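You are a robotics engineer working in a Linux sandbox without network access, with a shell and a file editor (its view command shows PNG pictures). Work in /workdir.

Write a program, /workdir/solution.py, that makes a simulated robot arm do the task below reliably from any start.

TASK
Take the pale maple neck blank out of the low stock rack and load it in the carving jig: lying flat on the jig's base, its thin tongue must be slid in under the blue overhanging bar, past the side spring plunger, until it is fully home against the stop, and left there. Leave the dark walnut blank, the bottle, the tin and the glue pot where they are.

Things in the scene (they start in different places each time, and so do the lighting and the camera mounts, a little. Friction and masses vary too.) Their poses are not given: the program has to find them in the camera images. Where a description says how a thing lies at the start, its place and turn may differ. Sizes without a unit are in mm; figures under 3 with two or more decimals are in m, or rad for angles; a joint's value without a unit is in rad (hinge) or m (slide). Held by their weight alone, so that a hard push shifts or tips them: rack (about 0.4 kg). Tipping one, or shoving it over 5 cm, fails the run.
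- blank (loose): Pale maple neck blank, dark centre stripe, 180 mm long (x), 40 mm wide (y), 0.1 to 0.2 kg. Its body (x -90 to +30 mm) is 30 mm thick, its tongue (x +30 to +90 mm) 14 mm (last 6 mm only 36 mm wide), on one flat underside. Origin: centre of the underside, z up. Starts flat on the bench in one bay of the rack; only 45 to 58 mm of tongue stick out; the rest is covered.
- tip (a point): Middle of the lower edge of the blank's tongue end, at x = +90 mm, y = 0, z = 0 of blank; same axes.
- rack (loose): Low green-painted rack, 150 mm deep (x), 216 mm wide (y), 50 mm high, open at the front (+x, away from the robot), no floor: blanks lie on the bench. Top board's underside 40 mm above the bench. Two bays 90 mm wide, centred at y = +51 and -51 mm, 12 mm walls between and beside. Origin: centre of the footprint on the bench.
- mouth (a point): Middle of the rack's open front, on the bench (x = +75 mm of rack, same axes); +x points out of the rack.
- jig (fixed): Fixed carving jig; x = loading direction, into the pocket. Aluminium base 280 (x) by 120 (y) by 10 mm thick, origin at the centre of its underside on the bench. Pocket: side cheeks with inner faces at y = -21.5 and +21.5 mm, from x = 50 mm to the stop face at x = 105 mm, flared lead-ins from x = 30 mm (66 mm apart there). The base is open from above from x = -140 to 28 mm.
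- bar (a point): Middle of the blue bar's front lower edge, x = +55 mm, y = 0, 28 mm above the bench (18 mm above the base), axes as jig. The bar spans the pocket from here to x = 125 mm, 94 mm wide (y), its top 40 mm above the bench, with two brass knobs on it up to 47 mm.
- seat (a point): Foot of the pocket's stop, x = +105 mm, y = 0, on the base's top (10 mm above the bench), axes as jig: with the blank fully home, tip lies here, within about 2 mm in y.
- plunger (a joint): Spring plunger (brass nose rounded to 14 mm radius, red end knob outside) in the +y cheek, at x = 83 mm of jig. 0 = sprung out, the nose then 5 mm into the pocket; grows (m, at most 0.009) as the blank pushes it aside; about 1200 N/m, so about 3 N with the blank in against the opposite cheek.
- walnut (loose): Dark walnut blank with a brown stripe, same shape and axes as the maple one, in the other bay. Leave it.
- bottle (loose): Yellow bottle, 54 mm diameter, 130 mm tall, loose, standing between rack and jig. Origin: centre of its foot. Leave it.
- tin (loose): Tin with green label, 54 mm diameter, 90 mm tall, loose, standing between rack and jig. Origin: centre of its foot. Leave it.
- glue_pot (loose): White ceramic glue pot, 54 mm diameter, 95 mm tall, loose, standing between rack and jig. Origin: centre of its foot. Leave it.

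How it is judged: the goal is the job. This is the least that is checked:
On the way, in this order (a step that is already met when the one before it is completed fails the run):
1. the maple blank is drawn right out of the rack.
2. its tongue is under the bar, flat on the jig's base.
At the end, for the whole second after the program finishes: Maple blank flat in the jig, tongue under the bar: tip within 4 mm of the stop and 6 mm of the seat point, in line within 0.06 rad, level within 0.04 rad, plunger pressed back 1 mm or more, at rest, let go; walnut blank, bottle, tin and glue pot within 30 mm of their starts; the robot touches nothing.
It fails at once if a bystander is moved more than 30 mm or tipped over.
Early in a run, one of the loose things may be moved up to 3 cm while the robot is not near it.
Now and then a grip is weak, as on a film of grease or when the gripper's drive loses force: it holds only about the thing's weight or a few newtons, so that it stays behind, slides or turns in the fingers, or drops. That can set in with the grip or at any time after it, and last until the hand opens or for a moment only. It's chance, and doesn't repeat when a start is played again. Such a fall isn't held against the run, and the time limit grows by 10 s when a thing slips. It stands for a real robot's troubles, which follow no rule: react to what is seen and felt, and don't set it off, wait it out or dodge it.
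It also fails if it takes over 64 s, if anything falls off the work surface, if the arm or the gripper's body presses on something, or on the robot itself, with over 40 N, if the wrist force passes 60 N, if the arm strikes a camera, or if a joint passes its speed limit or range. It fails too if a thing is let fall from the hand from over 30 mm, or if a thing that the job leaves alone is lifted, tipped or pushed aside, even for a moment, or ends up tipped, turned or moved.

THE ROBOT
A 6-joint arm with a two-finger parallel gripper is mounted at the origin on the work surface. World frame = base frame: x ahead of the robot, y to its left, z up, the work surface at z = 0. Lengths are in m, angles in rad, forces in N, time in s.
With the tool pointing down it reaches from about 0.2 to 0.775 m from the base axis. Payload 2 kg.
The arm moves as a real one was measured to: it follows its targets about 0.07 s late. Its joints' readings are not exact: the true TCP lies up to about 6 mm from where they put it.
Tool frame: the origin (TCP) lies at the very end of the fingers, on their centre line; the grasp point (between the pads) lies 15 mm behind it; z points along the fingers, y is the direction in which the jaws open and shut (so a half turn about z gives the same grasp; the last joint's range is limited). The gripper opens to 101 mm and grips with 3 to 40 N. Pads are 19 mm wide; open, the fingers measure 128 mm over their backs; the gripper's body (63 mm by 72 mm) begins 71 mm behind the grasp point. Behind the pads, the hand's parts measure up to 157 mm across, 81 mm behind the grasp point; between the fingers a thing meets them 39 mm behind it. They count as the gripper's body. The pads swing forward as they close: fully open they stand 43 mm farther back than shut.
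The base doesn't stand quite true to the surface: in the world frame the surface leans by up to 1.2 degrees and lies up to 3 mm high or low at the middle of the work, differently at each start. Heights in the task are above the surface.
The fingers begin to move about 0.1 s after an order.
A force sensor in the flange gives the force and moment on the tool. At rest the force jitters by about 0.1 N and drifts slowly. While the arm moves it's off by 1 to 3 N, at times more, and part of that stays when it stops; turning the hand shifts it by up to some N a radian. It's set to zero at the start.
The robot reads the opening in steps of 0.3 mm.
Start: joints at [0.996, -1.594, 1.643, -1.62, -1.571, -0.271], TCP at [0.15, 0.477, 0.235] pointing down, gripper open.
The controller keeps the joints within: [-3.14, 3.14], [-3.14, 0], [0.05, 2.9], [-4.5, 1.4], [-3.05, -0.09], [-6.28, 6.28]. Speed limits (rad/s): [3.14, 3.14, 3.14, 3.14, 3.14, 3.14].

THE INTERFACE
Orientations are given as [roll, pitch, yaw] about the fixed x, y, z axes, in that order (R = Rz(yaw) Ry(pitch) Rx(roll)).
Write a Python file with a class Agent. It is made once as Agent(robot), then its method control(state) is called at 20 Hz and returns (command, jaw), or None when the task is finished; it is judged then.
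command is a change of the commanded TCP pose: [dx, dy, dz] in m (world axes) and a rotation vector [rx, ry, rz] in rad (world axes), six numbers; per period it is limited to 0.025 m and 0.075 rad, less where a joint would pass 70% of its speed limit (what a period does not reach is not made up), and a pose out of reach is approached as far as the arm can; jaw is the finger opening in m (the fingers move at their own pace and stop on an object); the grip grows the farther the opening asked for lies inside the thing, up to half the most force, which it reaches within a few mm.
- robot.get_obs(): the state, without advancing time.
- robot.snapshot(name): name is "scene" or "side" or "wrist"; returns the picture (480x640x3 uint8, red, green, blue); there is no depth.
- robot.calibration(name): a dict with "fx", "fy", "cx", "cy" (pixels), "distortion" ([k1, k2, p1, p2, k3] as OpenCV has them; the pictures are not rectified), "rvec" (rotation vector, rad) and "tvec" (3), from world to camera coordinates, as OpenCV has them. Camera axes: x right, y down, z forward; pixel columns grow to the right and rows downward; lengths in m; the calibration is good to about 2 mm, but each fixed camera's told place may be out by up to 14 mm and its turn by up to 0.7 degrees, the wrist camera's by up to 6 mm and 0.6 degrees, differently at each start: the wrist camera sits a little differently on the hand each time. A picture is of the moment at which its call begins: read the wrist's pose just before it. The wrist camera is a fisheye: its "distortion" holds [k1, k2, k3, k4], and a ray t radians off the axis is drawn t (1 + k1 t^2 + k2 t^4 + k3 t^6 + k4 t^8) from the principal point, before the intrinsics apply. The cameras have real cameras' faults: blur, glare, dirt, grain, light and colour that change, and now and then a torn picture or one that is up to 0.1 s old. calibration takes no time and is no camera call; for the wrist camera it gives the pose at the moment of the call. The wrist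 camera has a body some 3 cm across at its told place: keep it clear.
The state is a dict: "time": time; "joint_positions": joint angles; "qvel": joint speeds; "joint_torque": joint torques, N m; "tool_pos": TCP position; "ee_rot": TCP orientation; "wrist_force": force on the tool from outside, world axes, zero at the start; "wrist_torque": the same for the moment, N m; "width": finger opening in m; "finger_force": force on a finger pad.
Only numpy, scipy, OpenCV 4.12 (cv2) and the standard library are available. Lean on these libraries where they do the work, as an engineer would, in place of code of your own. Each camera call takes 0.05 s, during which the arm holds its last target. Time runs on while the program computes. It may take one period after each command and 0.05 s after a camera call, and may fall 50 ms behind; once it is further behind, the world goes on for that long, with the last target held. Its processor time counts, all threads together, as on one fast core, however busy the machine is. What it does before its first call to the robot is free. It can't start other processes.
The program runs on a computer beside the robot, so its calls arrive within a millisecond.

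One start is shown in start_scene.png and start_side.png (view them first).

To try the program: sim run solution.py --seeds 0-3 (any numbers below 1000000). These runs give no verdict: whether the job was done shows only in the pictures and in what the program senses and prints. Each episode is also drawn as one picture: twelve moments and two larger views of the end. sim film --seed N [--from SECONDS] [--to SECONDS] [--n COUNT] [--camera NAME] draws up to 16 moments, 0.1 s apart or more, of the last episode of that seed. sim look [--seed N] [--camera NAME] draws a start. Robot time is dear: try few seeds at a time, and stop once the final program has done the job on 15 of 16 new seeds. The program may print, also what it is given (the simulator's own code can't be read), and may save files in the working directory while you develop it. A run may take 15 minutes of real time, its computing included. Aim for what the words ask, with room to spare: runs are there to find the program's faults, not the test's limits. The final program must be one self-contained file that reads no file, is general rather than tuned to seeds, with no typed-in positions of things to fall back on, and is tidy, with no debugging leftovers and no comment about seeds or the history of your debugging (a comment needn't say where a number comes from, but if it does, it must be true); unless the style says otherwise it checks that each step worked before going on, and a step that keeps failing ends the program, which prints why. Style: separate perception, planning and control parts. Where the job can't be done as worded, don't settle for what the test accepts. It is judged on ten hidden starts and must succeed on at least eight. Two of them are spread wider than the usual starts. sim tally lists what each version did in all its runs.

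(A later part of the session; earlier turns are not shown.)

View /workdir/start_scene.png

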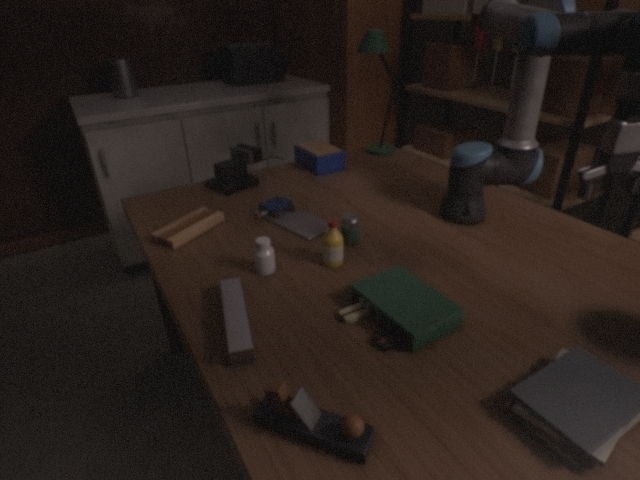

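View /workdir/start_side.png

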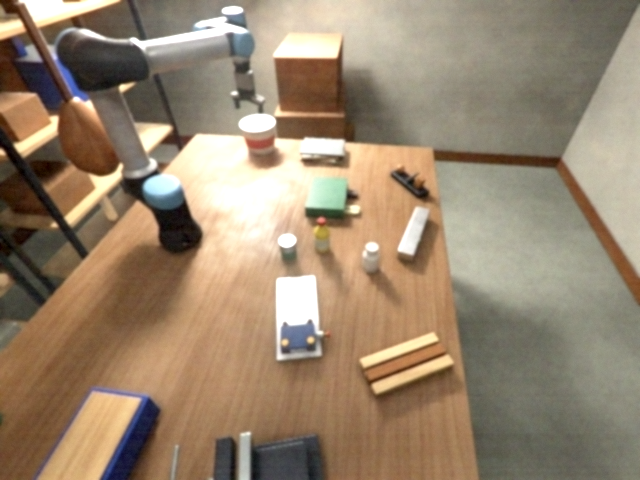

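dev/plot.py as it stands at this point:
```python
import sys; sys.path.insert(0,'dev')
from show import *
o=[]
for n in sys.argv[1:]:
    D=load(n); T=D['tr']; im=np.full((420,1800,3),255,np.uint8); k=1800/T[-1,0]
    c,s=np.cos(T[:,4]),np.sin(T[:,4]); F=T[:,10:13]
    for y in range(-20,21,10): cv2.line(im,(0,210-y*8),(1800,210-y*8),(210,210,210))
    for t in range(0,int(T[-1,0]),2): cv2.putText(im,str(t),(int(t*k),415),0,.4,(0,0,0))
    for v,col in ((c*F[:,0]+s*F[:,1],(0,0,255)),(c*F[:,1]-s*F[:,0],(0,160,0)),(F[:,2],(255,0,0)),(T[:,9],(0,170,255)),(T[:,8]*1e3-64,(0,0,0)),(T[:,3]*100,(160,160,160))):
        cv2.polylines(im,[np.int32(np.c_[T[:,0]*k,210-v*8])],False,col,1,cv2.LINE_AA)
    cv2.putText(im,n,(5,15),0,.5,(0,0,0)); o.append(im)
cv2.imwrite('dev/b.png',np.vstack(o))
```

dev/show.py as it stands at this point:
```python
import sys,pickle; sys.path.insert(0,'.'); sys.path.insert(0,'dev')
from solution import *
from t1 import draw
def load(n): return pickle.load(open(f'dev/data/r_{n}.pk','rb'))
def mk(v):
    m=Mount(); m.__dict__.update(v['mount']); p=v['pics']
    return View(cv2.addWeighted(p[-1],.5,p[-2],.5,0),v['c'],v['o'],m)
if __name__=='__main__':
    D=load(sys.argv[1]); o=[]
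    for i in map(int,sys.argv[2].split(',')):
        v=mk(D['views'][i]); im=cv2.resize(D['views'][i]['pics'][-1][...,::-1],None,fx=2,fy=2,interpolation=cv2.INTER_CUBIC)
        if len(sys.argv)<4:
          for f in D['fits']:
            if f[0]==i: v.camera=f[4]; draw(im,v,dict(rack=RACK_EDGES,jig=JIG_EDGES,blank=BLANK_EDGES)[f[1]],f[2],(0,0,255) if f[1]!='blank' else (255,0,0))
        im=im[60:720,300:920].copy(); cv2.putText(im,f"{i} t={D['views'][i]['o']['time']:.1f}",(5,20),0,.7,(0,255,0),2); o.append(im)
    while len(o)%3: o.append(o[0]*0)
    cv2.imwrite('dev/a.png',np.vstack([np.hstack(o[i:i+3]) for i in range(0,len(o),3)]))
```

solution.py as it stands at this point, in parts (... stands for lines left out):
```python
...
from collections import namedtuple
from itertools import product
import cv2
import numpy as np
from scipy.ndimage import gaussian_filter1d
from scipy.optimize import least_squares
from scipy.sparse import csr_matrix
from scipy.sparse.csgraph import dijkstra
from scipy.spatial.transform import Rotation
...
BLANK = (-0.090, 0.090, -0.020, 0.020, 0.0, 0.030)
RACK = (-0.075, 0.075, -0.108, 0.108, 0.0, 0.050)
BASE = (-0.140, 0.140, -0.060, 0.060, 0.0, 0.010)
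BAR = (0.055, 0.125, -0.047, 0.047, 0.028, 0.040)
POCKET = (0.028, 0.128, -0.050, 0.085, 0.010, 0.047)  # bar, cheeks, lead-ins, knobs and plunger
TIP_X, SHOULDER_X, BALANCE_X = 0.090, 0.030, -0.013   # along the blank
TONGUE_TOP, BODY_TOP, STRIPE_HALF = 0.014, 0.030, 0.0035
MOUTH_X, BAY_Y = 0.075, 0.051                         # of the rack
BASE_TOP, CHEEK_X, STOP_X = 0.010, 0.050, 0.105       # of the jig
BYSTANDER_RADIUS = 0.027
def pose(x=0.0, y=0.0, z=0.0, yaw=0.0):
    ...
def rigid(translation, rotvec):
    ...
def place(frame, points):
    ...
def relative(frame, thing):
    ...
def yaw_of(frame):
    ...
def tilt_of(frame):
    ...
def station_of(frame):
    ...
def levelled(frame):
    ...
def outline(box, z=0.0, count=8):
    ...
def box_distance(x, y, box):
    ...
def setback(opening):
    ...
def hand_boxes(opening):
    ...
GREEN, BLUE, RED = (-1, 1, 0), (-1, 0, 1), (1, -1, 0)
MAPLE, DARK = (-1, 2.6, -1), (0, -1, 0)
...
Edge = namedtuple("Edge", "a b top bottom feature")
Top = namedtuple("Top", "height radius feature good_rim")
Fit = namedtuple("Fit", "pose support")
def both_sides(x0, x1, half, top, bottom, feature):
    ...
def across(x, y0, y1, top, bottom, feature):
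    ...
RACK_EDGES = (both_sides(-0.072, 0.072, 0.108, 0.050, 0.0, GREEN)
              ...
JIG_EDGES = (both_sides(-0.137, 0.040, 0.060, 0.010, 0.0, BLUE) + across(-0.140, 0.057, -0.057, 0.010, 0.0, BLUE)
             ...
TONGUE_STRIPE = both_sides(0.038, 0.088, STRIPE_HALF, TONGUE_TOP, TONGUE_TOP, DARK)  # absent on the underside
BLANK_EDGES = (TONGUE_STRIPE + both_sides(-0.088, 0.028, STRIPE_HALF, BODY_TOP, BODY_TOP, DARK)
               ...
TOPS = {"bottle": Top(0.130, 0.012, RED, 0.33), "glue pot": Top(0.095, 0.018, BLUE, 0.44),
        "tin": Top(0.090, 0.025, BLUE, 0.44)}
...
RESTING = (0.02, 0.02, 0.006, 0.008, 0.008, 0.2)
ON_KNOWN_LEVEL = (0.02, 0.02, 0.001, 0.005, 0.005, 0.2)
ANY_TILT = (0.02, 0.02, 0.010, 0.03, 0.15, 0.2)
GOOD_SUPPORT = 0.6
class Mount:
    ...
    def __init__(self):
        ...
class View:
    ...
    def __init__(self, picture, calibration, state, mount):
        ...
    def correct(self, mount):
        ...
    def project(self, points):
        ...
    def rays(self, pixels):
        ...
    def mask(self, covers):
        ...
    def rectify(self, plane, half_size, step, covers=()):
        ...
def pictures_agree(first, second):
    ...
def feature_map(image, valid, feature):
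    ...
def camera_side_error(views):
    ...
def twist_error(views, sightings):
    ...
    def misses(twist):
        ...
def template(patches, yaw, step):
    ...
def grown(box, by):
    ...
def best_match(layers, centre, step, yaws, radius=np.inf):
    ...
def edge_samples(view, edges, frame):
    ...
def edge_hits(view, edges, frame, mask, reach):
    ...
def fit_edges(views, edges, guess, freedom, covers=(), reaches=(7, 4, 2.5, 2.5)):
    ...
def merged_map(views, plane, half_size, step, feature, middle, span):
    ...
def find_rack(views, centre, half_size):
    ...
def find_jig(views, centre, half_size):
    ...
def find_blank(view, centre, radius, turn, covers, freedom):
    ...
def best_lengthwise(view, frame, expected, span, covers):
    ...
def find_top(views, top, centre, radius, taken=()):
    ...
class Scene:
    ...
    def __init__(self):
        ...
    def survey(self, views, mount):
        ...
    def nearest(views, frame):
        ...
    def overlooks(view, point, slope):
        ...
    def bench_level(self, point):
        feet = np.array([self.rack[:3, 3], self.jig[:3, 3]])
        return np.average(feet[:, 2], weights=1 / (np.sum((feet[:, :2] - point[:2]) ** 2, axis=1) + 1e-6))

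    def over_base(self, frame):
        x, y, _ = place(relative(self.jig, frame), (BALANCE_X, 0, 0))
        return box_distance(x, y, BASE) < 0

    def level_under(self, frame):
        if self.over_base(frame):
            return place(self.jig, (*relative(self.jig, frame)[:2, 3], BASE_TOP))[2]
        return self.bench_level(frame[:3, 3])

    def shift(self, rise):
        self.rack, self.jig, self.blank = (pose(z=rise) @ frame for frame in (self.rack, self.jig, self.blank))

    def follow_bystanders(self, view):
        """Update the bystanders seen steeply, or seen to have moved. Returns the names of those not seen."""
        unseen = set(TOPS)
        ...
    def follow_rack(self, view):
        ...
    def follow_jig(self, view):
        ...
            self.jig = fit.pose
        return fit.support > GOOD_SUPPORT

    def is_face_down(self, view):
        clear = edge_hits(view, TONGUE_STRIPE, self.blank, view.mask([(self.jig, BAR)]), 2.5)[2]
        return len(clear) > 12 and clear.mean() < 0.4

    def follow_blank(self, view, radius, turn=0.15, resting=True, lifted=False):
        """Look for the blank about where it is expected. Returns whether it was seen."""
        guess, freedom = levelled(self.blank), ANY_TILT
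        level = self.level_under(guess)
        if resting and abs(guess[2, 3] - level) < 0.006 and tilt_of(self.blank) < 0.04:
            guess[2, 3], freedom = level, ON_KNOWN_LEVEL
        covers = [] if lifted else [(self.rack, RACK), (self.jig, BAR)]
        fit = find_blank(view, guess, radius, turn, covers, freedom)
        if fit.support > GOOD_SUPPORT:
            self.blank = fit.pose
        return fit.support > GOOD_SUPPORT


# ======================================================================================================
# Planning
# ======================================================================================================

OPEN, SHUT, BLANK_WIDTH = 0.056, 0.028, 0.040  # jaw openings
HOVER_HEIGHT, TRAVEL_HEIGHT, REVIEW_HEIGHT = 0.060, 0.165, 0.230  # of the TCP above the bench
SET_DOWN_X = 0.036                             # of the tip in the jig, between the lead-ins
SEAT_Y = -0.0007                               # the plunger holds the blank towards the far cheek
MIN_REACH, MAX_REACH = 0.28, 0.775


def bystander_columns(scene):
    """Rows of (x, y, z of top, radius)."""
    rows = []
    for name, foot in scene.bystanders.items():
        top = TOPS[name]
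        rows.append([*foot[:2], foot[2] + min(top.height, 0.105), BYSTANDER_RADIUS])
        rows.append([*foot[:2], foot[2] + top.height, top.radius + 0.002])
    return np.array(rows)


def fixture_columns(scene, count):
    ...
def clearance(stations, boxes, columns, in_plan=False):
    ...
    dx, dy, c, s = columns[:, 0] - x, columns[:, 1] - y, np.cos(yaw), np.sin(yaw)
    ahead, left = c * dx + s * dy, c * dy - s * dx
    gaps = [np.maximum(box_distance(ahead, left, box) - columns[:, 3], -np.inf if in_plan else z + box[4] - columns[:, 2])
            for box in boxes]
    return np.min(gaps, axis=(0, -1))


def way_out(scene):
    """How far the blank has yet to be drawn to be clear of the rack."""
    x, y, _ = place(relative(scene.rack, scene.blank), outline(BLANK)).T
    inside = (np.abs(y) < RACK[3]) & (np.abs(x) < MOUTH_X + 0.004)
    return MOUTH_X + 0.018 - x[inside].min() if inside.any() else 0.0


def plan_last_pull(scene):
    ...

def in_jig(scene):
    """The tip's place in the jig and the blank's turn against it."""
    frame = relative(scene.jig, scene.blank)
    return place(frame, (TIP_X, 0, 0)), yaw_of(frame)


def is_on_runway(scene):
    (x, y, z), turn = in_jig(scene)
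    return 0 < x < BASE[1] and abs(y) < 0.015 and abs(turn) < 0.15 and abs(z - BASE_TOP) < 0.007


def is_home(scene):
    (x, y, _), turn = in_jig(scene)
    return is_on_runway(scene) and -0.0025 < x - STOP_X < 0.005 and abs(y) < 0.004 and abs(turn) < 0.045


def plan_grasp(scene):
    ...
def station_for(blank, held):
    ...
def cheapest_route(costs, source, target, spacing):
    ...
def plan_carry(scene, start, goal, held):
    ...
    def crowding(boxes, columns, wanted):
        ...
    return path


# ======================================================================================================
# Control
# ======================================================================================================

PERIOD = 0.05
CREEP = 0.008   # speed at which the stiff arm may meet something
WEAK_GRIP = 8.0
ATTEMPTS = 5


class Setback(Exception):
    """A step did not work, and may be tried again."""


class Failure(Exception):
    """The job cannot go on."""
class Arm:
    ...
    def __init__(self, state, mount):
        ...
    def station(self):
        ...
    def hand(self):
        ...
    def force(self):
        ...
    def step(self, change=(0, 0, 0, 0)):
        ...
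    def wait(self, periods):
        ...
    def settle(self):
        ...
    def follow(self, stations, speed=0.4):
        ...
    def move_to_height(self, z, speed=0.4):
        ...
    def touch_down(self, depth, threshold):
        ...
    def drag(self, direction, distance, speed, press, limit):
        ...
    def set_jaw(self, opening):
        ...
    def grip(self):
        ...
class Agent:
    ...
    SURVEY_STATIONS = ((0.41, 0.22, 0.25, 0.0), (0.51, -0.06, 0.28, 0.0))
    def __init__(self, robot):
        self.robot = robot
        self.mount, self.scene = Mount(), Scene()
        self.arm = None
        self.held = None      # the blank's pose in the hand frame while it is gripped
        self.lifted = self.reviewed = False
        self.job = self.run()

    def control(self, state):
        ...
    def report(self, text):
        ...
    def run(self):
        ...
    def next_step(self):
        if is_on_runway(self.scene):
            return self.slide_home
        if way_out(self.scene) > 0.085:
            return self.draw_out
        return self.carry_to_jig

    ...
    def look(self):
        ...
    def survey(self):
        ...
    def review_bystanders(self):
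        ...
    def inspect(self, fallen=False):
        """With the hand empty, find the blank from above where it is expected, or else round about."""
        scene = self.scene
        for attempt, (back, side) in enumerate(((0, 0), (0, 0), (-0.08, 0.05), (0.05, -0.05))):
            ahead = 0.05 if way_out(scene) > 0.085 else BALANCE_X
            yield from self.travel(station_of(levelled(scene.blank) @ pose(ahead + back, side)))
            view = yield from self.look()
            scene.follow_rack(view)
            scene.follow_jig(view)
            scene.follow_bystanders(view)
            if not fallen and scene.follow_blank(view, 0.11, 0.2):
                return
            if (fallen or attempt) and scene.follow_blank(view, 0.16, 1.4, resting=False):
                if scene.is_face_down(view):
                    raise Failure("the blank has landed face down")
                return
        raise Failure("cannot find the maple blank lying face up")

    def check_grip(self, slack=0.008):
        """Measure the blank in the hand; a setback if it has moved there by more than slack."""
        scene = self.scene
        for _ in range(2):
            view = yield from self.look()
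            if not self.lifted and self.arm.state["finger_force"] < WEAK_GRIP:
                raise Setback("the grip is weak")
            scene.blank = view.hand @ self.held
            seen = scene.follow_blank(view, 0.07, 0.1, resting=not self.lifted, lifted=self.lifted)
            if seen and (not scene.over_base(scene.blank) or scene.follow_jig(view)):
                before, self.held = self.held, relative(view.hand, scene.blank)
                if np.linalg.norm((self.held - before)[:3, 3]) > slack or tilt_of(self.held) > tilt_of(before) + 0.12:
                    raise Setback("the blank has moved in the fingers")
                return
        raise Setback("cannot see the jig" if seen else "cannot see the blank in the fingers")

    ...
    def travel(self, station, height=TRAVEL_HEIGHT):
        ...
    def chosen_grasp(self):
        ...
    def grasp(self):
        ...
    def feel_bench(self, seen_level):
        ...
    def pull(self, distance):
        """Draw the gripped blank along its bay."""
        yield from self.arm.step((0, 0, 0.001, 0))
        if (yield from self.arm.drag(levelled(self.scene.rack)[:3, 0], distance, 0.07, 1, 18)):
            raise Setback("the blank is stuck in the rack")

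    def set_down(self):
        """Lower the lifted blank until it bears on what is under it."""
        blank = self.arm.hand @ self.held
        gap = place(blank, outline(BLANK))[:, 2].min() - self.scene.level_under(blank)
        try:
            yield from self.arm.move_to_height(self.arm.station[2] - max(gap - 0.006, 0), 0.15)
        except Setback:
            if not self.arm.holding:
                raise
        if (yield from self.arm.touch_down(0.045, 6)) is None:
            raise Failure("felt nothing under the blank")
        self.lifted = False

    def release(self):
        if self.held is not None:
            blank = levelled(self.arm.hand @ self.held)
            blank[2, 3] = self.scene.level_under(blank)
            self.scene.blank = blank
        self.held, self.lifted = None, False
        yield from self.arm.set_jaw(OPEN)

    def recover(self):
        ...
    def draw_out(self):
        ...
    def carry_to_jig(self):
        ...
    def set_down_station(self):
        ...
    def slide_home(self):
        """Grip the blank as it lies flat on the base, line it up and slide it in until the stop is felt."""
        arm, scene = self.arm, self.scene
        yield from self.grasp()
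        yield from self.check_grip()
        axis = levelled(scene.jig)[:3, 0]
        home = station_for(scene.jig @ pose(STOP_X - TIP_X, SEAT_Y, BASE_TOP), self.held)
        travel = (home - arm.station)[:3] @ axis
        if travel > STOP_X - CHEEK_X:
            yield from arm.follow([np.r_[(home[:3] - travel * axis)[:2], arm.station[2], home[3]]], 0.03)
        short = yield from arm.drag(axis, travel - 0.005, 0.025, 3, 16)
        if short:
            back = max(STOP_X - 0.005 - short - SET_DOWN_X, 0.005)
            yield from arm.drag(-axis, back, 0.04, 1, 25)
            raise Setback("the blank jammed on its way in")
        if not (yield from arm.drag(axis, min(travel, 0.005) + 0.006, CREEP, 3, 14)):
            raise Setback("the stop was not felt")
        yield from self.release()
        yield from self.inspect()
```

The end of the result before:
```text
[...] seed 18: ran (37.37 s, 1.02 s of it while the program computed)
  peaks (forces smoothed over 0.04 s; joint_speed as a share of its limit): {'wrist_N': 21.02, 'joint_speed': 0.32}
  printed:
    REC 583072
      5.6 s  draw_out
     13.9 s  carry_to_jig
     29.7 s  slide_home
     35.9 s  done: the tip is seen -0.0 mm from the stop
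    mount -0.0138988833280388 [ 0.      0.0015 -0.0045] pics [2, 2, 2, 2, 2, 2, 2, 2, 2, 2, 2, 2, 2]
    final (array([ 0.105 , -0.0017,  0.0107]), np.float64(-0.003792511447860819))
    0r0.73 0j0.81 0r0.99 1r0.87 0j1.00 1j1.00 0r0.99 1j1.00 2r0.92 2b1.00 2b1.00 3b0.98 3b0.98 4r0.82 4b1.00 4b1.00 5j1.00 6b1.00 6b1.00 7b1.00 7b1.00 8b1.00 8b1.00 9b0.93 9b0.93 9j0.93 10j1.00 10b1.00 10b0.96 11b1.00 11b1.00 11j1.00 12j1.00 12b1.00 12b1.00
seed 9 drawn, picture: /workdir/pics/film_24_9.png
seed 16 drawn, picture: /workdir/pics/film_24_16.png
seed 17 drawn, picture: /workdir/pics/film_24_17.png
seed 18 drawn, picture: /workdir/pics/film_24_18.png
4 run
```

```bash
cd /workdir; python3 dev/plot.py 174439 686242; python3 - <<'E'
import sys,glob; sys.path.insert(0,'dev')
from show import *
np.set_printoptions(precision=1,suppress=True,linewidth=170)
for f in sorted(glob.glob('dev/data/r_*')):
    D=pickle.load(open(f,'rb')); T=D['tr']
    if 'done' not in D['msgs'][-1][1]: continue
    k=len(D['views'])-2; b=[g for g in D['fits'] if g[0]==k and g[1]=='blank'][-1][2]; j=[g for g in D['fits'] if g[0]==k and g[1]=='jig'][-1][2]
    t0=D['views'][k]['o']['time']; S=T[(T[:,0]>t0)&(T[:,8]<.045)]; ax=j[:3,0]; d=(S[:,1:4]-D['views'][k]['o']['tool_pos'])@ax
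    tip=place(relative(j,b),(.09,0,0))[0]+d; F=-S[:,10:13]@ax
    print(f[11:17],'tip at max push',round(tip[F.argmax()]*1e3,1),'F',round(F.max(),1),'end',round(tip[-1]*1e3,1),'plunger peak',round(F[tip<.1].max(),1),'side',round(np.abs(S[:,10:13]@j[:3,1])[tip<.1].max(),1),'Fz',S[tip<.1][5:,12].min().round(1),S[tip<.1][5:,12].max().round(1),D['msgs'][-1][1][22:30])
o=[]
for n in ('174439','686242'):
    D=load(n); v=mk(D['views'][5]); im=D['views'][5]['pics'][-1][...,::-1].copy()
    for k,p in D['views'][6]['scene']['bystanders'].items(): cv2.circle(im,tuple(np.int32(v.project([p+[0,0,TOPS[k].height]])[0])),2,(255,0,255),-1)
    v=mk(D['views'][-1]); e=cv2.resize(D['views'][-1]['pics'][-1][...,::-1],None,fx=3,fy=3,interpolation=cv2.INTER_CUBIC)
    draw(e,v,BLANK_EDGES,D['scene']['blank'],(255,0,0),3); draw(e,v,JIG_EDGES,D['scene']['jig'],(0,0,255),3)
    o.append(np.hstack([im,e[400:880,640:1200]]))
cv2.imwrite('dev/a.png',np.vstack(o))
E
```

View /workdir/dev/a.png

```text
023905 tip at max push 101.8 F 15.0 end 102.6 plunger peak 3.7 side 3.4 Fz 1.8 7.4 -0.6 mm 
045975 tip at max push 105.4 F 16.1 end 106.0 plunger peak 3.1 side 3.8 Fz 0.3 3.1 0.7 mm f
149454 tip at max push 104.2 F 15.0 end 105.0 plunger peak 3.7 side 4.4 Fz -0.4 3.1 0.7 mm f
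153706 tip at max push 105.0 F 16.0 end 105.6 plunger peak 5.0 side 4.0 Fz 2.6 7.3 -0.6 mm 
174439 tip at max push 105.0 F 16.6 end 105.9 plunger peak 3.7 side 3.9 Fz -0.3 3.8 1.8 mm f
276111 tip at max push 105.3 F 15.8 end 106.2 plunger peak 3.4 side 3.5 Fz 0.0 2.8 0.4 mm f
282952 tip at max push 105.1 F 16.3 end 106.1 plunger peak 2.9 side 4.1 Fz 1.0 4.2 0.6 mm f
285360 tip at max push 104.9 F 15.0 end 105.8 plunger peak 3.4 side 4.3 Fz 1.7 5.0 -0.4 mm 
320854 tip at max push 105.3 F 15.0 end 106.2 plunger peak 3.5 side 3.7 Fz 2.0 5.8 -0.5 mm 
337503 tip at max push 105.1 F 14.0 end 105.9 plunger peak 2.8 side 3.8 Fz 1.0 4.4 0.3 mm f
404537 tip at max push 105.2 F 14.6 end 105.7 plunger peak 3.7 side 3.5 Fz 1.7 4.6 -0.2 mm 
534207 tip at max push 105.2 F 16.7 end 105.7 plunger peak 3.0 side 3.7 Fz 1.9 5.8 -0.3 mm 
534690 tip at max push 105.2 F 14.7 end 105.7 plunger peak 4.1 side 3.8 Fz 2.3 5.6 -1.0 mm 
583072 tip at max push 105.1 F 16.0 end 105.6 plunger peak 4.5 side 4.0 Fz 1.9 5.1 -0.0 mm 
661756 tip at max push 104.9 F 16.4 end 105.6 plunger peak 3.3 side 4.4 Fz 0.5 3.2 0.9 mm f
686242 tip at max push 103.1 F 15.0 end 103.9 plunger peak 5.4 side 4.7 Fz 3.4 7.1 -0.1 mm 
869746 tip at max push 104.6 F 15.2 end 105.3 plunger peak 4.0 side 3.5 Fz 2.0 6.6 0.3 mm f
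```

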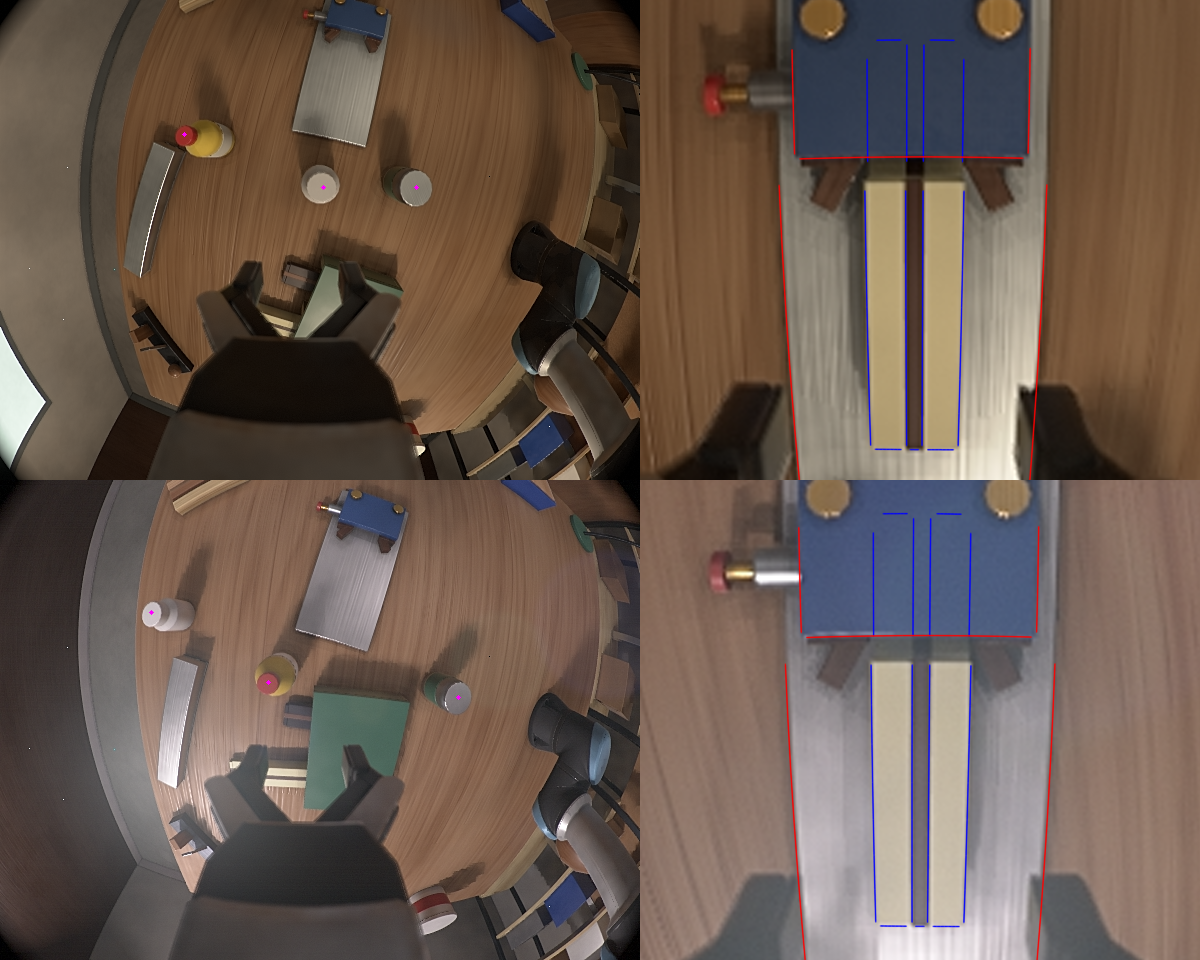

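```bash
cd /workdir; python3 - <<'E'
import re
s=open('solution.py').read()
def rep(a,b):
    global s
    assert s.count(a)==1,a
    s=s.replace(a,b)
s=re.sub(r'\bsetback\(','retreat(',s); s=s.replace('setback_','setback')
a=s.index("    def level_under"); b=s.index("    def shift(")
s=s[:a]+'''    def laid_down(self, frame):
        """The blank's pose lying flat, on the base or the bench, under a pose."""
        if self.over_base(frame):
            x, y, _, yaw = station_of(relative(self.jig, frame))
            return self.jig @ pose(x, y, BASE_TOP, yaw)
        return pose(*frame[:2, 3], self.bench_level(frame[:3, 3]), yaw_of(frame))

'''+s[b:]
a=s.index("    def follow_blank"); b=s.index("        covers = [] if lifted")
s=s[:a]+'''    def follow_blank(self, view, radius, turn=0.15, fallen=False, lifted=False):
        """Look for the blank about where it is expected. Returns whether it was seen."""
        guess, freedom = self.laid_down(self.blank), ON_KNOWN_LEVEL
        if fallen or lifted or abs(guess[2, 3] - self.blank[2, 3]) > 0.006 or tilt_of(self.blank) > 0.05:
            guess, freedom = levelled(self.blank), ANY_TILT
'''+s[b:]
rep("resting=not self.lifted, lifted=self.lifted","lifted=self.lifted")
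rep("1.4, resting=False)","1.4, fallen=True)")
rep("self.scene.level_under(blank)\n        try","self.scene.laid_down(blank)[2, 3]\n        try")
rep('''            blank = levelled(self.arm.hand @ self.held)
            blank[2, 3] = self.scene.level_under(blank)
            self.scene.blank = blank
''','''            self.scene.blank = self.scene.laid_down(self.arm.hand @ self.held)
''')
a=s.index("        short = yield from arm.drag(axis, travel")
s=s[:a]+'''        short = yield from arm.drag(axis, travel - LAST_STRETCH, speed=0.025, press=3, limit=16)
        if short:
            back = max(STOP_X - LAST_STRETCH - short - SET_DOWN_X, 0.005)
            yield from arm.drag(-axis, back, speed=0.04, press=1, limit=25)
            raise Setback("the blank jammed on its way in")
        if not (yield from arm.drag(axis, min(travel, LAST_STRETCH) + 0.007, speed=CREEP, press=3, limit=14)):
            raise Setback("the stop was not felt")
        self.stops_felt += 1
        yield from self.release()
        yield from self.inspect()
        if self.stops_felt > 1 and not is_home(scene):
            raise Failure("the blank has twice been pushed against a stop, but is not seen to be home")
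'''
rep("[:3, 0], distance, 0.07, 1, 18)","[:3, 0], distance, speed=0.07, press=1, limit=18)")
rep("self.reviewed = False\n","self.reviewed = False\n        self.stops_felt = 0\n")
rep('''PERIOD = 0.05
CREEP = 0.008   # speed at which the stiff arm may meet something
WEAK_GRIP = 8.0
ATTEMPTS = 5
''','''PERIOD = 0.05
CREEP = 0.008         # speed at which the stiff arm may meet something
LAST_STRETCH = 0.008  # before the stop, covered at that speed
WEAK_GRIP = 8.0       # finger force too low to go on with
ATTEMPTS = 5          # of any one step
''')
rep("-0.0025 < x - STOP_X < 0.005","-0.003 < x - STOP_X < 0.005")
rep('''def is_on_runway(scene):
''','''def is_on_runway(scene):
    """Whether the blank lies on the base so nearly in line with the pocket that it can be slid in."""
''')
rep('''def way_out(scene):''','''def is_deep_in_rack(scene):
    """Whether the rack still keeps the fingers from the blank's balance point."""
    return way_out(scene) > 0.085


def way_out(scene):''')
rep("        if way_out(self.scene) > 0.085:","        if is_deep_in_rack(self.scene):")
rep("0.05 if way_out(scene) > 0.085 else","0.05 if is_deep_in_rack(scene) else")
a=s.index("OPEN, SHUT, BLANK_WIDTH ="); b=s.index("\n\ndef bystander_columns")
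s=s[:a]+'''OPEN, SHUT, BLANK_WIDTH = 0.056, 0.028, 0.040                     # jaw openings
HOVER_HEIGHT, TRAVEL_HEIGHT, REVIEW_HEIGHT = 0.060, 0.165, 0.230  # of the TCP above the bench
MIN_REACH, MAX_REACH = 0.28, 0.775                                # of the TCP from the base axis
SET_DOWN_X = 0.036  # of the tip in the jig, between the lead-ins
SEAT_Y = -0.0007    # the plunger holds the blank towards the far cheek
'''+s[b:]
open('solution.py','w').write(s)
E
python3 - <<'E'
import sys,glob; sys.path.insert(0,'/workdir/dev'); import os; os.chdir('/workdir')
from show import *
o=[]
for f in sorted(glob.glob('dev/data/r_*')):
    D=pickle.load(open(f,'rb'))
    if 'done' not in D['msgs'][-1][1]: continue
    sc=Scene(); sc.__dict__.update(D['views'][-1]['scene']); v=mk(D['views'][-1]); sc.follow_jig(v); sc.blank=sc.laid_down(sc.blank); sc.follow_blank(v,.11,.2); o.append(round(float(105-in_jig(sc)[0][0]*1e3),1))
print(o)
E
awk 'length>120{print FILENAME": "FNR}' solution.py; sed -n '/^class Scene/,$p' solution.py
```

```text
[-0.6, 0.6, 0.6, -0.6, 1.7, 0.4, 0.5, -0.4, -0.4, 0.3, -0.2, -0.3, -1.0, -0.0, 0.8, -0.1, 0.3]
solution.py: 590
class Scene:
    """What is known of the things: poses of rack, jig and blank, and the bystanders' feet."""

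    def __init__(self):
        self.rack = self.jig = self.blank = None
        self.walnut_y = 0.0  # of the walnut blank's bay in the rack
        self.bystanders = {}

    def survey(self, views, mount):
        """Correct the mount and find everything but the blank in two high views. Returns what is missing."""
        mount.offset[1] += camera_side_error(views)
        for view in views:
            view.correct(mount)
        centre = pose(*np.mean([view.camera[:2, 3] for view in views], axis=0))
        rack, jig = find_rack(views, centre, 0.55).pose, find_jig(views, centre, 0.55).pose
        between = np.r_[centre[0, 3], (rack[1:3, 3] + jig[1:3, 3]) / 2]
        self.bystanders, sightings = {}, []
        for name, top in TOPS.items():
            self.bystanders[name], rim = find_top(views, top, between, 0.36, list(self.bystanders.values()))
            if rim < top.good_rim:
                return name
            feet, rims = zip(*(find_top([view], top, self.bystanders[name], 0.02) for view in views))
            if min(rims) > top.good_rim:
                sightings.append(np.add(feet, (0, 0, top.height)))
        for edges, guess in ((RACK_EDGES, rack), (JIG_EDGES, jig)):
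            sightings.append([fit_edges([view], edges, guess, RESTING).pose[:3, 3] for view in views])
        mount.twist += twist_error(views, sightings)
        for view in views:
            view.correct(mount)
        rack = fit_edges([self.nearest(views, rack)], RACK_EDGES, levelled(rack), RESTING)
        jig = fit_edges([self.nearest(views, jig)], JIG_EDGES, levelled(jig), RESTING)
        self.rack, self.jig = rack.pose, jig.pose
        for view in views:
            self.follow_bystanders(view)
        return "rack" if rack.support < GOOD_SUPPORT else "jig" if jig.support < GOOD_SUPPORT else None

    @staticmethod
    def nearest(views, frame):
        return min(views, key=lambda view: np.linalg.norm(view.camera[:3, 3] - frame[:3, 3]))

    @staticmethod
    def overlooks(view, point, slope):
        """Whether the camera sees a point steeply enough to place it well."""
        sight = view.camera[:3, 3] - point
        return np.hypot(*sight[:2]) < slope * sight[2]

    def bench_level(self, point):
        feet = np.array([self.rack[:3, 3], self.jig[:3, 3]])
        return np.average(feet[:, 2], weights=1 / (np.sum((feet[:, :2] - point[:2]) ** 2, axis=1) + 1e-6))

    def over_base(self, frame):
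        x, y, _ = place(relative(self.jig, frame), (BALANCE_X, 0, 0))
        return box_distance(x, y, BASE) < 0

    def laid_down(self, frame):
        """The blank's pose lying flat, on the base or the bench, under a pose."""
        if self.over_base(frame):
            x, y, _, yaw = station_of(relative(self.jig, frame))
            return self.jig @ pose(x, y, BASE_TOP, yaw)
        return pose(*frame[:2, 3], self.bench_level(frame[:3, 3]), yaw_of(frame))

    def shift(self, rise):
        self.rack, self.jig, self.blank = (pose(z=rise) @ frame for frame in (self.rack, self.jig, self.blank))

    def follow_bystanders(self, view):
        """Update the bystanders seen steeply, or seen to have moved. Returns the names of those not seen."""
        unseen = set(TOPS)
        for name, top in TOPS.items():
            old = np.r_[self.bystanders[name][:2], self.bench_level(self.bystanders[name])]
            if not self.overlooks(view, old + (0, 0, top.height), 1.3):
                continue
            others = [other for key, other in self.bystanders.items() if key != name]
            new, rim = find_top([view], top, old, 0.04, others)
            if rim > top.good_rim:
                unseen.remove(name)
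                if self.overlooks(view, old + (0, 0, top.height), 0.75) or np.linalg.norm(new - old) > 0.010:
                    self.bystanders[name] = new
        return unseen

    def follow_rack(self, view):
        if self.overlooks(view, place(self.rack, (MOUTH_X, 0, 0)), 0.7):
            fit = fit_edges([view], RACK_EDGES, levelled(self.rack), RESTING)
            if fit.support < 0.8:
                fit = max(fit, find_rack([view], levelled(self.rack), 0.2), key=lambda found: found.support)
            if fit.support > GOOD_SUPPORT:
                self.rack = fit.pose

    def follow_jig(self, view):
        """Returns whether the jig was seen."""
        if not self.overlooks(view, self.jig[:3, 3], 0.8):
            return False
        fit = fit_edges([view], JIG_EDGES, levelled(self.jig), RESTING, [(self.blank, BLANK)], (10, 6, 3, 2.5))
        if fit.support > GOOD_SUPPORT:
            self.jig = fit.pose
        return fit.support > GOOD_SUPPORT

    def is_face_down(self, view):
        clear = edge_hits(view, TONGUE_STRIPE, self.blank, view.mask([(self.jig, BAR)]), 2.5)[2]
        return len(clear) > 12 and clear.mean() < 0.4

    def follow_blank(self, view, radius, turn=0.15, fallen=False, lifted=False):
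        """Look for the blank about where it is expected. Returns whether it was seen."""
        guess, freedom = self.laid_down(self.blank), ON_KNOWN_LEVEL
        if fallen or lifted or abs(guess[2, 3] - self.blank[2, 3]) > 0.006 or tilt_of(self.blank) > 0.05:
            guess, freedom = levelled(self.blank), ANY_TILT
        covers = [] if lifted else [(self.rack, RACK), (self.jig, BAR)]
        fit = find_blank(view, guess, radius, turn, covers, freedom)
        if fit.support > GOOD_SUPPORT:
            self.blank = fit.pose
        return fit.support > GOOD_SUPPORT


# ======================================================================================================
# Planning
# ======================================================================================================

OPEN, SHUT, BLANK_WIDTH = 0.056, 0.028, 0.040                     # jaw openings
HOVER_HEIGHT, TRAVEL_HEIGHT, REVIEW_HEIGHT = 0.060, 0.165, 0.230  # of the TCP above the bench
MIN_REACH, MAX_REACH = 0.28, 0.775                                # of the TCP from the base axis
SET_DOWN_X = 0.036  # of the tip in the jig, between the lead-ins
SEAT_Y = -0.0007    # the plunger holds the blank towards the far cheek


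def bystander_columns(scene):
    """Rows of (x, y, z of top, radius)."""
    rows = []
    for name, foot in scene.bystanders.items():
        top = TOPS[name]
        rows.append([*foot[:2], foot[2] + min(top.height, 0.105), BYSTANDER_RADIUS])
        rows.append([*foot[:2], foot[2] + top.height, top.radius + 0.002])
    return np.array(rows)


def fixture_columns(scene, count):
    """The rims of the rack, of the room that the walnut's tongue may take, and of the pocket, as thin columns."""
    walnut = (MOUTH_X, MOUTH_X + 0.060, scene.walnut_y - 0.030, scene.walnut_y + 0.030)
    points = np.r_[place(scene.rack, outline(RACK, RACK[5], 2 * count)),
                   place(scene.rack, outline(walnut, TONGUE_TOP, count // 2)),
                   place(scene.jig, outline(POCKET, POCKET[5], count))]
    return np.c_[points, np.zeros(len(points))]


def clearance(stations, boxes, columns, in_plan=False):
    """At each station, the least distance between boxes in the hand frame and upright columns."""
    x, y, z, yaw = (np.asarray(stations)[..., i, None] for i in range(4))
    dx, dy, c, s = columns[:, 0] - x, columns[:, 1] - y, np.cos(yaw), np.sin(yaw)
    ahead, left = c * dx + s * dy, c * dy - s * dx
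    gaps = [np.maximum(box_distance(ahead, left, box) - columns[:, 3], -np.inf if in_plan else z + box[4] - columns[:, 2])
            for box in boxes]
    return np.min(gaps, axis=(0, -1))


def is_deep_in_rack(scene):
    """Whether the rack still keeps the fingers from the blank's balance point."""
    return way_out(scene) > 0.085


def way_out(scene):
    """How far the blank has yet to be drawn to be clear of the rack."""
    x, y, _ = place(relative(scene.rack, scene.blank), outline(BLANK)).T
    inside = (np.abs(y) < RACK[3]) & (np.abs(x) < MOUTH_X + 0.004)
    return MOUTH_X + 0.018 - x[inside].min() if inside.any() else 0.0


def plan_last_pull(scene):
    """The way out, cut a little short if that keeps the tip off a bystander."""
    distances = way_out(scene) - np.linspace(0, 0.010, 6)
    stations = station_of(scene.blank) + distances[:, None] * levelled(scene.rack)[:, 0]
    return distances[np.minimum(clearance(stations, [BLANK], bystander_columns(scene)), 0.015).argmax()]


def in_jig(scene):
    """The tip's place in the jig and the blank's turn against it."""
    frame = relative(scene.jig, scene.blank)
    return place(frame, (TIP_X, 0, 0)), yaw_of(frame)


def is_on_runway(scene):
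    """Whether the blank lies on the base so nearly in line with the pocket that it can be slid in."""
    (x, y, z), turn = in_jig(scene)
    return 0 < x < BASE[1] and abs(y) < 0.015 and abs(turn) < 0.15 and abs(z - BASE_TOP) < 0.007


def is_home(scene):
    (x, y, _), turn = in_jig(scene)
    return is_on_runway(scene) and -0.003 < x - STOP_X < 0.005 and abs(y) < 0.004 and abs(turn) < 0.045


def plan_grasp(scene):
    """Where along the blank to grip, as near its balance point as there is room, and the station for it."""
    spots = BALANCE_X + np.array(sorted(np.arange(-0.060, 0.089, 0.002), key=abs))
    spots = spots[np.abs(spots - SHOULDER_X) > 0.012]
    tips = np.where(spots > SHOULDER_X, 0.002, 0.007)
    points = place(scene.blank, np.c_[spots, np.zeros(len(spots)), tips - retreat(BLANK_WIDTH)])
    stations = np.c_[points, np.full(len(spots), yaw_of(scene.blank))]
    base = place(scene.jig, outline(BASE, BASE_TOP, 20))
    base = np.c_[base, np.zeros(len(base))]
    by_base = clearance(stations, hand_boxes(OPEN)[:1], base, in_plan=True) < 0.006
    lowest = base[:, 2].mean() + 0.003 - retreat(BLANK_WIDTH)
    stations[by_base, 2] = np.maximum(stations[by_base, 2], lowest)
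    fixtures = clearance(stations, hand_boxes(OPEN), fixture_columns(scene, 12))
    covered = box_distance(*place(np.linalg.inv(scene.rack), points).T[:2], RACK) < 0
    room = np.minimum(fixtures, clearance(stations, hand_boxes(OPEN), bystander_columns(scene)) + 0.006)
    room[covered | (np.hypot(*points.T[:2]) > MAX_REACH)] = -1
    best = np.minimum(room, 0.012).argmax()
    return (spots[best], stations[best]) if room[best] > 0.004 else None


def station_for(blank, held):
    """The station that brings the held blank to a pose."""
    return station_of(levelled(blank) @ np.linalg.inv(levelled(held)))


def cheapest_route(costs, source, target, spacing):
    """The indices along the cheapest route through a 3D grid of costs per length."""
    index = np.arange(costs.size).reshape(costs.shape)
    tails, heads, weights = [], [], []
    for move in list(product((-1, 0, 1), repeat=3))[:13]:
        tail, head = (tuple(slice(max(0, sign * m), n + min(0, sign * m)) for m, n in zip(move, costs.shape))
                      for sign in (-1, 1))
        tails.append(index[tail].ravel())
        heads.append(index[head].ravel())
        weights.append((costs[tail] + costs[head]).ravel() * np.linalg.norm(np.multiply(move, spacing)))
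    graph = csr_matrix((np.concatenate(weights), (np.concatenate(tails), np.concatenate(heads))), (costs.size,) * 2)
    _, towards_target = dijkstra(graph, directed=False, indices=index[target], return_predecessors=True)
    route = [index[source]]
    while route[-1] != index[target]:
        route.append(towards_target[route[-1]])
    return np.unravel_index(route, costs.shape)


def plan_carry(scene, start, goal, held):
    """A level path from above start to above goal.

    The route keeps the blank from passing over things, so that a drop does least harm, and the height is
    the lowest at which blank and hand have room all the way.
    """
    corners = place(held, outline(BLANK))
    load = np.c_[corners.min(axis=0), corners.max(axis=0)].ravel()
    hand, bystanders = hand_boxes(BLANK_WIDTH), bystander_columns(scene)
    ends = np.array([start, goal])[:, [0, 1, 3]]
    axes = [np.arange(low - margin, high + margin, step) for low, high, margin, step
            in zip(ends.min(axis=0), ends.max(axis=0), (0.17, 0.07, 0.4), (0.01, 0.015, 0.14))]
    x, y, yaw = np.meshgrid(*axes, indexing="ij")
    grid = np.stack([x, y, np.zeros_like(x), yaw], axis=-1).astype(np.float32)

    def crowding(boxes, columns, wanted):
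        return np.clip(1 - clearance(grid, boxes, np.float32(columns), in_plan=True) / wanted, 0, 1)

    reach, tip_reach = np.hypot(x, y), np.hypot(x + load[1] * np.cos(yaw), y + load[1] * np.sin(yaw))
    costs = (1 + 25 * crowding([load], bystanders, 0.035) ** 2 + 3 * crowding(hand[:1], bystanders, 0.025)
             + 3 * crowding([load], fixture_columns(scene, 2), 0.02)
             + 200 * np.maximum(np.maximum(reach + 0.02, tip_reach) - MAX_REACH + 0.035, 0)
             + 1000 * ((reach > MAX_REACH - 0.025) | (reach < MIN_REACH)))
    source, target = (tuple(np.abs(axis - value).argmin() for axis, value in zip(axes, end)) for end in ends)
    route = grid[cheapest_route(costs, source, target, (0.01, 0.015, 0.012))]
    route = np.vstack([start, route[1:-1], goal])
    padded = np.pad(route, ((8, 8), (0, 0)), mode="reflect", reflect_type="odd")
    path = gaussian_filter1d(padded, 1.5, axis=0)[8:-8]
    for lift in np.arange(0.055, 0.161, 0.005):
        path[:, 2] = max(start[2], goal[2] - BASE_TOP) + lift
        if (clearance(path, [load] + hand, bystanders).min() > 0.018
                and clearance(path, [load], fixture_columns(scene, 8)).min() > 0.014):
            break
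    return path


# ======================================================================================================
# Control
# ======================================================================================================

PERIOD = 0.05
CREEP = 0.008         # speed at which the stiff arm may meet something
LAST_STRETCH = 0.008  # before the stop, covered at that speed
WEAK_GRIP = 8.0       # finger force too low to go on with
ATTEMPTS = 5          # of any one step


class Setback(Exception):
    """A step did not work, and may be tried again."""


class Failure(Exception):
    """The job cannot go on."""


class Arm:
    """Motion and gripper primitives."""

    def __init__(self, state, mount):
        self.state, self.mount = state, mount
        self.told = np.r_[state["tool_pos"], state["ee_rot"][2]]
        self.jaw, self.holding = OPEN, False
        self.free_force = np.zeros(3)

    @property
    def station(self):
        return self.told + (0, 0, 0, self.mount.twist)

    @property
    def hand(self):
        return pose(*self.station)

    @property
    def force(self):
        return np.array(self.state["wrist_force"], float)

    def step(self, change=(0, 0, 0, 0)):
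        self.told = self.told + change
        yield np.r_[change[:3], 0, 0, change[3]], self.jaw
< truncated lines 313-350 >
...t(self, z, speed=0.4):
        yield from self.follow([np.r_[self.station[:2], z, self.station[3]]], speed)

    def touch_down(self, depth, threshold):
        """Creep down until something pushes back. Returns the TCP's height at contact, or None."""
        usual = (yield from self.wait(3))[2]
        for _ in range(int(depth / CREEP / PERIOD)):
            yield from self.step((0, 0, -CREEP * PERIOD, 0))
            if self.force[2] - usual > threshold:
                z = self.state["tool_pos"][2]
                yield from self.step((0, 0, z - self.told[2], 0))
                return z
            usual += np.clip(self.force[2] - usual, -0.05, 0.05)
        return None

    def drag(self, direction, distance, speed, press, limit):
        """Move the gripped blank along a surface, giving way to side forces and pressing down lightly.

        Returns the distance left when the force against the motion reached limit, or 0.
        """
        side = np.array([-direction[1], direction[0], 0])
        start, pace, left = self.told[2], 0.0, distance
        while left > 1e-6:
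            force = self.force - self.free_force
            if -force @ direction > limit:
                yield from self.step(np.r_[-2 * pace * PERIOD * direction, 0])
                return left
            pace = min(speed, pace + 0.02, max(CREEP, np.sqrt(0.3 * left)))
            advance = min(pace * PERIOD, left)
            give = 2e-5 * (force @ side - np.clip(force @ side, -5, 5))
            rise = np.clip(8e-6 * (force[2] - press), start - 0.003 - self.told[2], start + 0.003 - self.told[2])
            yield from self.step(np.r_[advance * direction + give * side + (0, 0, rise), 0])
            left -= advance
        return 0.0

    def set_jaw(self, opening):
        self.jaw, self.holding = opening, False
        yield from self.wait(4)
        for _ in range(30):
            before = self.state["width"]
            yield from self.wait(2)
            if abs(self.state["width"] - before) < 0.0004:
                return

    def grip(self):
        self.free_force = yield from self.wait(3)
        yield from self.set_jaw(SHUT)
        if abs(self.state["width"] - BLANK_WIDTH) > 0.004:
            raise Setback(f"the fingers closed to {self.state['width'] * 1000:.0f} mm, not on the blank")
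        self.holding = True


class Agent:
    """Looks, picks the step that the blank's place calls for, does it, and looks again."""

    SURVEY_STATIONS = ((0.41, 0.22, 0.25, 0.0), (0.51, -0.06, 0.28, 0.0))

    def __init__(self, robot):
        self.robot = robot
        self.mount, self.scene = Mount(), Scene()
        self.arm = None
        self.held = None      # the blank's pose in the hand frame while it is gripped
        self.lifted = self.reviewed = False
        self.stops_felt = 0
        self.job = self.run()

    def control(self, state):
        if self.arm is None:
            self.arm = Arm(state, self.mount)
        self.arm.state = state
        return next(self.job, None)

    def report(self, text):
        print(f"{self.arm.state['time']:5.1f} s  {text}")

    def run(self):
        try:
            yield from self.survey()
            tries = {}
            while not is_home(self.scene):
                step = self.next_step()
                tries[step] = tries.get(step, 0) + 1
                if tries[step] > ATTEMPTS:
                    raise Failure(f"step '{step.__name__}' keeps failing")
                self.report(step.__name__)
                try:
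                    yield from step()
                except Setback as setback:
                    self.report(f"setback: {setback}")
                    yield from self.recover()
            self.report(f"done: the tip is seen {(STOP_X - in_jig(self.scene)[0][0]) * 1000:.1f} mm from the stop")
        except (Failure, Setback) as reason:
            self.report(f"giving up: {reason}")

    def next_step(self):
        if is_on_runway(self.scene):
            return self.slide_home
        if is_deep_in_rack(self.scene):
            return self.draw_out
        return self.carry_to_jig

    # ---- looking ----

    def look(self):
        """A view from where the hand stands: the mean of two pictures that agree."""
        yield from self.arm.settle()
        state, calibration = self.robot.get_obs(), self.robot.calibration("wrist")
        latest = self.robot.snapshot("wrist")
        for _ in range(4):
            earlier, latest = latest, self.robot.snapshot("wrist")
            if pictures_agree(earlier, latest):
                latest = cv2.addWeighted(earlier, 0.5, latest, 0.5, 0)
                break
        return View(latest, calibration, state, self.mount)

    def survey(self):
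        stations = np.array(self.SURVEY_STATIONS)
        for shift in (0, 0.07, -0.07):
            views = []
            for station in stations + (shift, 0, 0, 0):
                yield from self.arm.follow([station])
                views.append((yield from self.look()))
            missing = self.scene.survey(views, self.mount)
            if not missing:
                self.scene.blank = levelled(self.scene.rack) @ pose(MOUTH_X + 0.05 - TIP_X)
                yield from self.inspect()
                self.scene.walnut_y = -np.copysign(BAY_Y, relative(self.scene.rack, self.scene.blank)[1, 3])
                return
            self.report(f"setback: the {missing} is not seen")
            stations = stations[::-1]
        raise Failure(f"cannot find the {missing}")

    def review_bystanders(self):
        """Look down on the bystanders, facing the way the blank will pass them."""
        scene = self.scene
        feet = np.array(list(scene.bystanders.values()))
        way = scene.jig[:3, 3] - scene.rack[:3, 3]
        over_row = pose(*(feet.min(axis=0) + feet.max(axis=0)) / 2, np.arctan2(way[1], way[0]))
        yield from self.travel(station_of(over_row @ pose(-0.07)), REVIEW_HEIGHT)
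        view = yield from self.look()
        scene.follow_jig(view)
        for name in scene.follow_bystanders(view):
            self.report(f"the {name} is not seen again; keeping its earlier place")
        self.reviewed = True

    def inspect(self, fallen=False):
        """With the hand empty, find the blank from above where it is expected, or else round about."""
        scene = self.scene
        for attempt, (back, side) in enumerate(((0, 0), (0, 0), (-0.08, 0.05), (0.05, -0.05))):
            ahead = 0.05 if is_deep_in_rack(scene) else BALANCE_X
            yield from self.travel(station_of(levelled(scene.blank) @ pose(ahead + back, side)))
            view = yield from self.look()
            scene.follow_rack(view)
            scene.follow_jig(view)
            scene.follow_bystanders(view)
            if not fallen and scene.follow_blank(view, 0.11, 0.2):
                return
            if (fallen or attempt) and scene.follow_blank(view, 0.16, 1.4, fallen=True):
                if scene.is_face_down(view):
                    raise Failure("the blank has landed face down")
                return
        raise Failure("cannot find the maple blank lying face up")

    def check_grip(self, slack=0.008):
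        """Measure the blank in the hand; a setback if it has moved there by more than slack."""
        scene = self.scene
        for _ in range(2):
            view = yield from self.look()
            if not self.lifted and self.arm.state["finger_force"] < WEAK_GRIP:
                raise Setback("the grip is weak")
            scene.blank = view.hand @ self.held
            seen = scene.follow_blank(view, 0.07, 0.1, lifted=self.lifted)
            if seen and (not scene.over_base(scene.blank) or scene.follow_jig(view)):
                before, self.held = self.held, relative(view.hand, scene.blank)
                if np.linalg.norm((self.held - before)[:3, 3]) > slack or tilt_of(self.held) > tilt_of(before) + 0.12:
                    raise Setback("the blank has moved in the fingers")
                return
        raise Setback("cannot see the jig" if seen else "cannot see the blank in the fingers")

    # ---- moves ----

    def travel(self, station, height=TRAVEL_HEIGHT):
        """Bring the empty hand over a station, above everything on the bench."""
        level = self.scene.bench_level(station)
        if self.arm.station[2] < level + TRAVEL_HEIGHT - 0.01:
            yield from self.arm.move_to_height(level + TRAVEL_HEIGHT)
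        within_reach = min(1.0, MAX_REACH / np.hypot(*station[:2]))
        yield from self.arm.follow([np.r_[station[:2] * within_reach, level + height, station[3]]])

    def chosen_grasp(self):
        grasp = plan_grasp(self.scene)
        if grasp is None:
            raise Failure("there is no room to grip the blank")
        return grasp

    def grasp(self):
        arm, scene = self.arm, self.scene
        spot, station = self.chosen_grasp()
        if np.linalg.norm((station - arm.station) * (1, 1, 1, 0.1)) > 0.012:
            yield from self.travel(station)
            yield from arm.move_to_height(station[2] + HOVER_HEIGHT)
            view = yield from self.look()
            scene.follow_bystanders(view)
            before = scene.blank
            if not scene.follow_blank(view, 0.04) or np.linalg.norm((scene.blank - before)[:2, 3]) > 0.010:
                raise Setback("the blank is not where it was")
            station = station + np.r_[place(scene.blank, (spot, 0, 0)) - place(before, (spot, 0, 0)), 0]
            station[3] = yaw_of(scene.blank)
            yield from arm.follow([station + (0, 0, HOVER_HEIGHT - 0.01, 0)])
        if spot > SHOULDER_X:
            station[2] += yield from self.feel_bench(place(scene.blank, (spot, 0, 0))[2])
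        yield from arm.follow([station], 0.2)
        yield from arm.grip()
        self.held = relative(arm.hand, scene.blank)

    def feel_bench(self, seen_level):
        """Touch the bench with the open fingers astride the tongue, and correct all seen heights by it."""
        yield from self.arm.move_to_height(seen_level - retreat(OPEN) + 0.009, 0.2)
        contact = yield from self.arm.touch_down(0.022, 3)
        if contact is None:
            raise Setback("the bench is not where it was seen")
        rise = contact + retreat(OPEN) - seen_level
        self.mount.offset[2] += rise
        self.scene.shift(rise)
        return rise

    def pull(self, distance):
        """Draw the gripped blank along its bay."""
        yield from self.arm.step((0, 0, 0.001, 0))
        if (yield from self.arm.drag(levelled(self.scene.rack)[:3, 0], distance, speed=0.07, press=1, limit=18)):
            raise Setback("the blank is stuck in the rack")

    def set_down(self):
        """Lower the lifted blank until it bears on what is under it."""
        blank = self.arm.hand @ self.held
        gap = place(blank, outline(BLANK))[:, 2].min() - self.scene.laid_down(blank)[2, 3]
        try:
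            yield from self.arm.move_to_height(self.arm.station[2] - max(gap - 0.006, 0), 0.15)
        except Setback:
            if not self.arm.holding:
                raise
        if (yield from self.arm.touch_down(0.045, 6)) is None:
            raise Failure("felt nothing under the blank")
        self.lifted = False

    def release(self):
        if self.held is not None:
            self.scene.blank = self.scene.laid_down(self.arm.hand @ self.held)
        self.held, self.lifted = None, False
        yield from self.arm.set_jaw(OPEN)

    def recover(self):
        """Put down whatever is still held, and find the blank afresh."""
        if self.lifted and self.arm.holding:
            try:
                yield from self.set_down()
            except Setback as setback:
                self.report(f"setback: {setback}")
        fallen = self.lifted
        yield from self.release()
        yield from self.inspect(fallen)

    # ---- steps ----

    def draw_out(self):
        """Pull the blank by whatever sticks out until it can be gripped at its balance point."""
        yield from self.grasp()
        yield from self.pull(way_out(self.scene) - 0.048)
        yield from self.release()
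        yield from self.inspect()

    def carry_to_jig(self):
        """Draw the blank right out, carry it past the bystanders and lay it on the base before the pocket."""
        arm, scene = self.arm, self.scene
        if not self.reviewed:
            yield from self.review_bystanders()
        yield from self.grasp()
        if way_out(scene):
            yield from self.pull(plan_last_pull(scene))
            yield from self.check_grip()
            if way_out(scene):
                raise Setback("the blank is not clear of the rack")
        path = plan_carry(scene, arm.station, self.set_down_station(), self.held)
        self.lifted = True
        yield from arm.move_to_height(arm.station[2] + 0.02, 0.2)
        yield from self.check_grip()
        yield from arm.move_to_height(path[0, 2], 0.25)
        yield from arm.follow(path, 0.25)
        yield from self.check_grip(slack=0.02)
        yield from arm.follow([np.r_[self.set_down_station()[:2], arm.station[2], self.set_down_station()[3]]], 0.2)
        yield from self.set_down()
        yield from self.release()
        view = yield from self.look()
        if not (scene.follow_jig(view) and scene.follow_blank(view, 0.04) and is_on_runway(scene)):
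            raise Setback("the blank does not lie before the pocket")

    def set_down_station(self):
        station = station_for(self.scene.jig @ pose(SET_DOWN_X - TIP_X, SEAT_Y, BASE_TOP), self.held)
        station[3] = np.unwrap([self.arm.station[3], station[3]])[1]
        return station

    def slide_home(self):
        """Grip the blank as it lies flat on the base, line it up and slide it in until the stop is felt."""
        arm, scene = self.arm, self.scene
        yield from self.grasp()
        yield from self.check_grip()
        axis = levelled(scene.jig)[:3, 0]
        home = station_for(scene.jig @ pose(STOP_X - TIP_X, SEAT_Y, BASE_TOP), self.held)
        travel = (home - arm.station)[:3] @ axis
        if travel > STOP_X - CHEEK_X:
            yield from arm.follow([np.r_[(home[:3] - travel * axis)[:2], arm.station[2], home[3]]], 0.03)
        short = yield from arm.drag(axis, travel - LAST_STRETCH, speed=0.025, press=3, limit=16)
        if short:
            back = max(STOP_X - LAST_STRETCH - short - SET_DOWN_X, 0.005)
            yield from arm.drag(-axis, back, speed=0.04, press=1, limit=25)
            raise Setback("the blank jammed on its way in")
        if not (yield from arm.drag(axis, min(travel, LAST_STRETCH) + 0.007, speed=CREEP, press=3, limit=14)):
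            raise Setback("the stop was not felt")
        self.stops_felt += 1
        yield from self.release()
        yield from self.inspect()
        if self.stops_felt > 1 and not is_home(scene):
            raise Failure("the blank has twice been pushed against a stop, but is not seen to be home")
```

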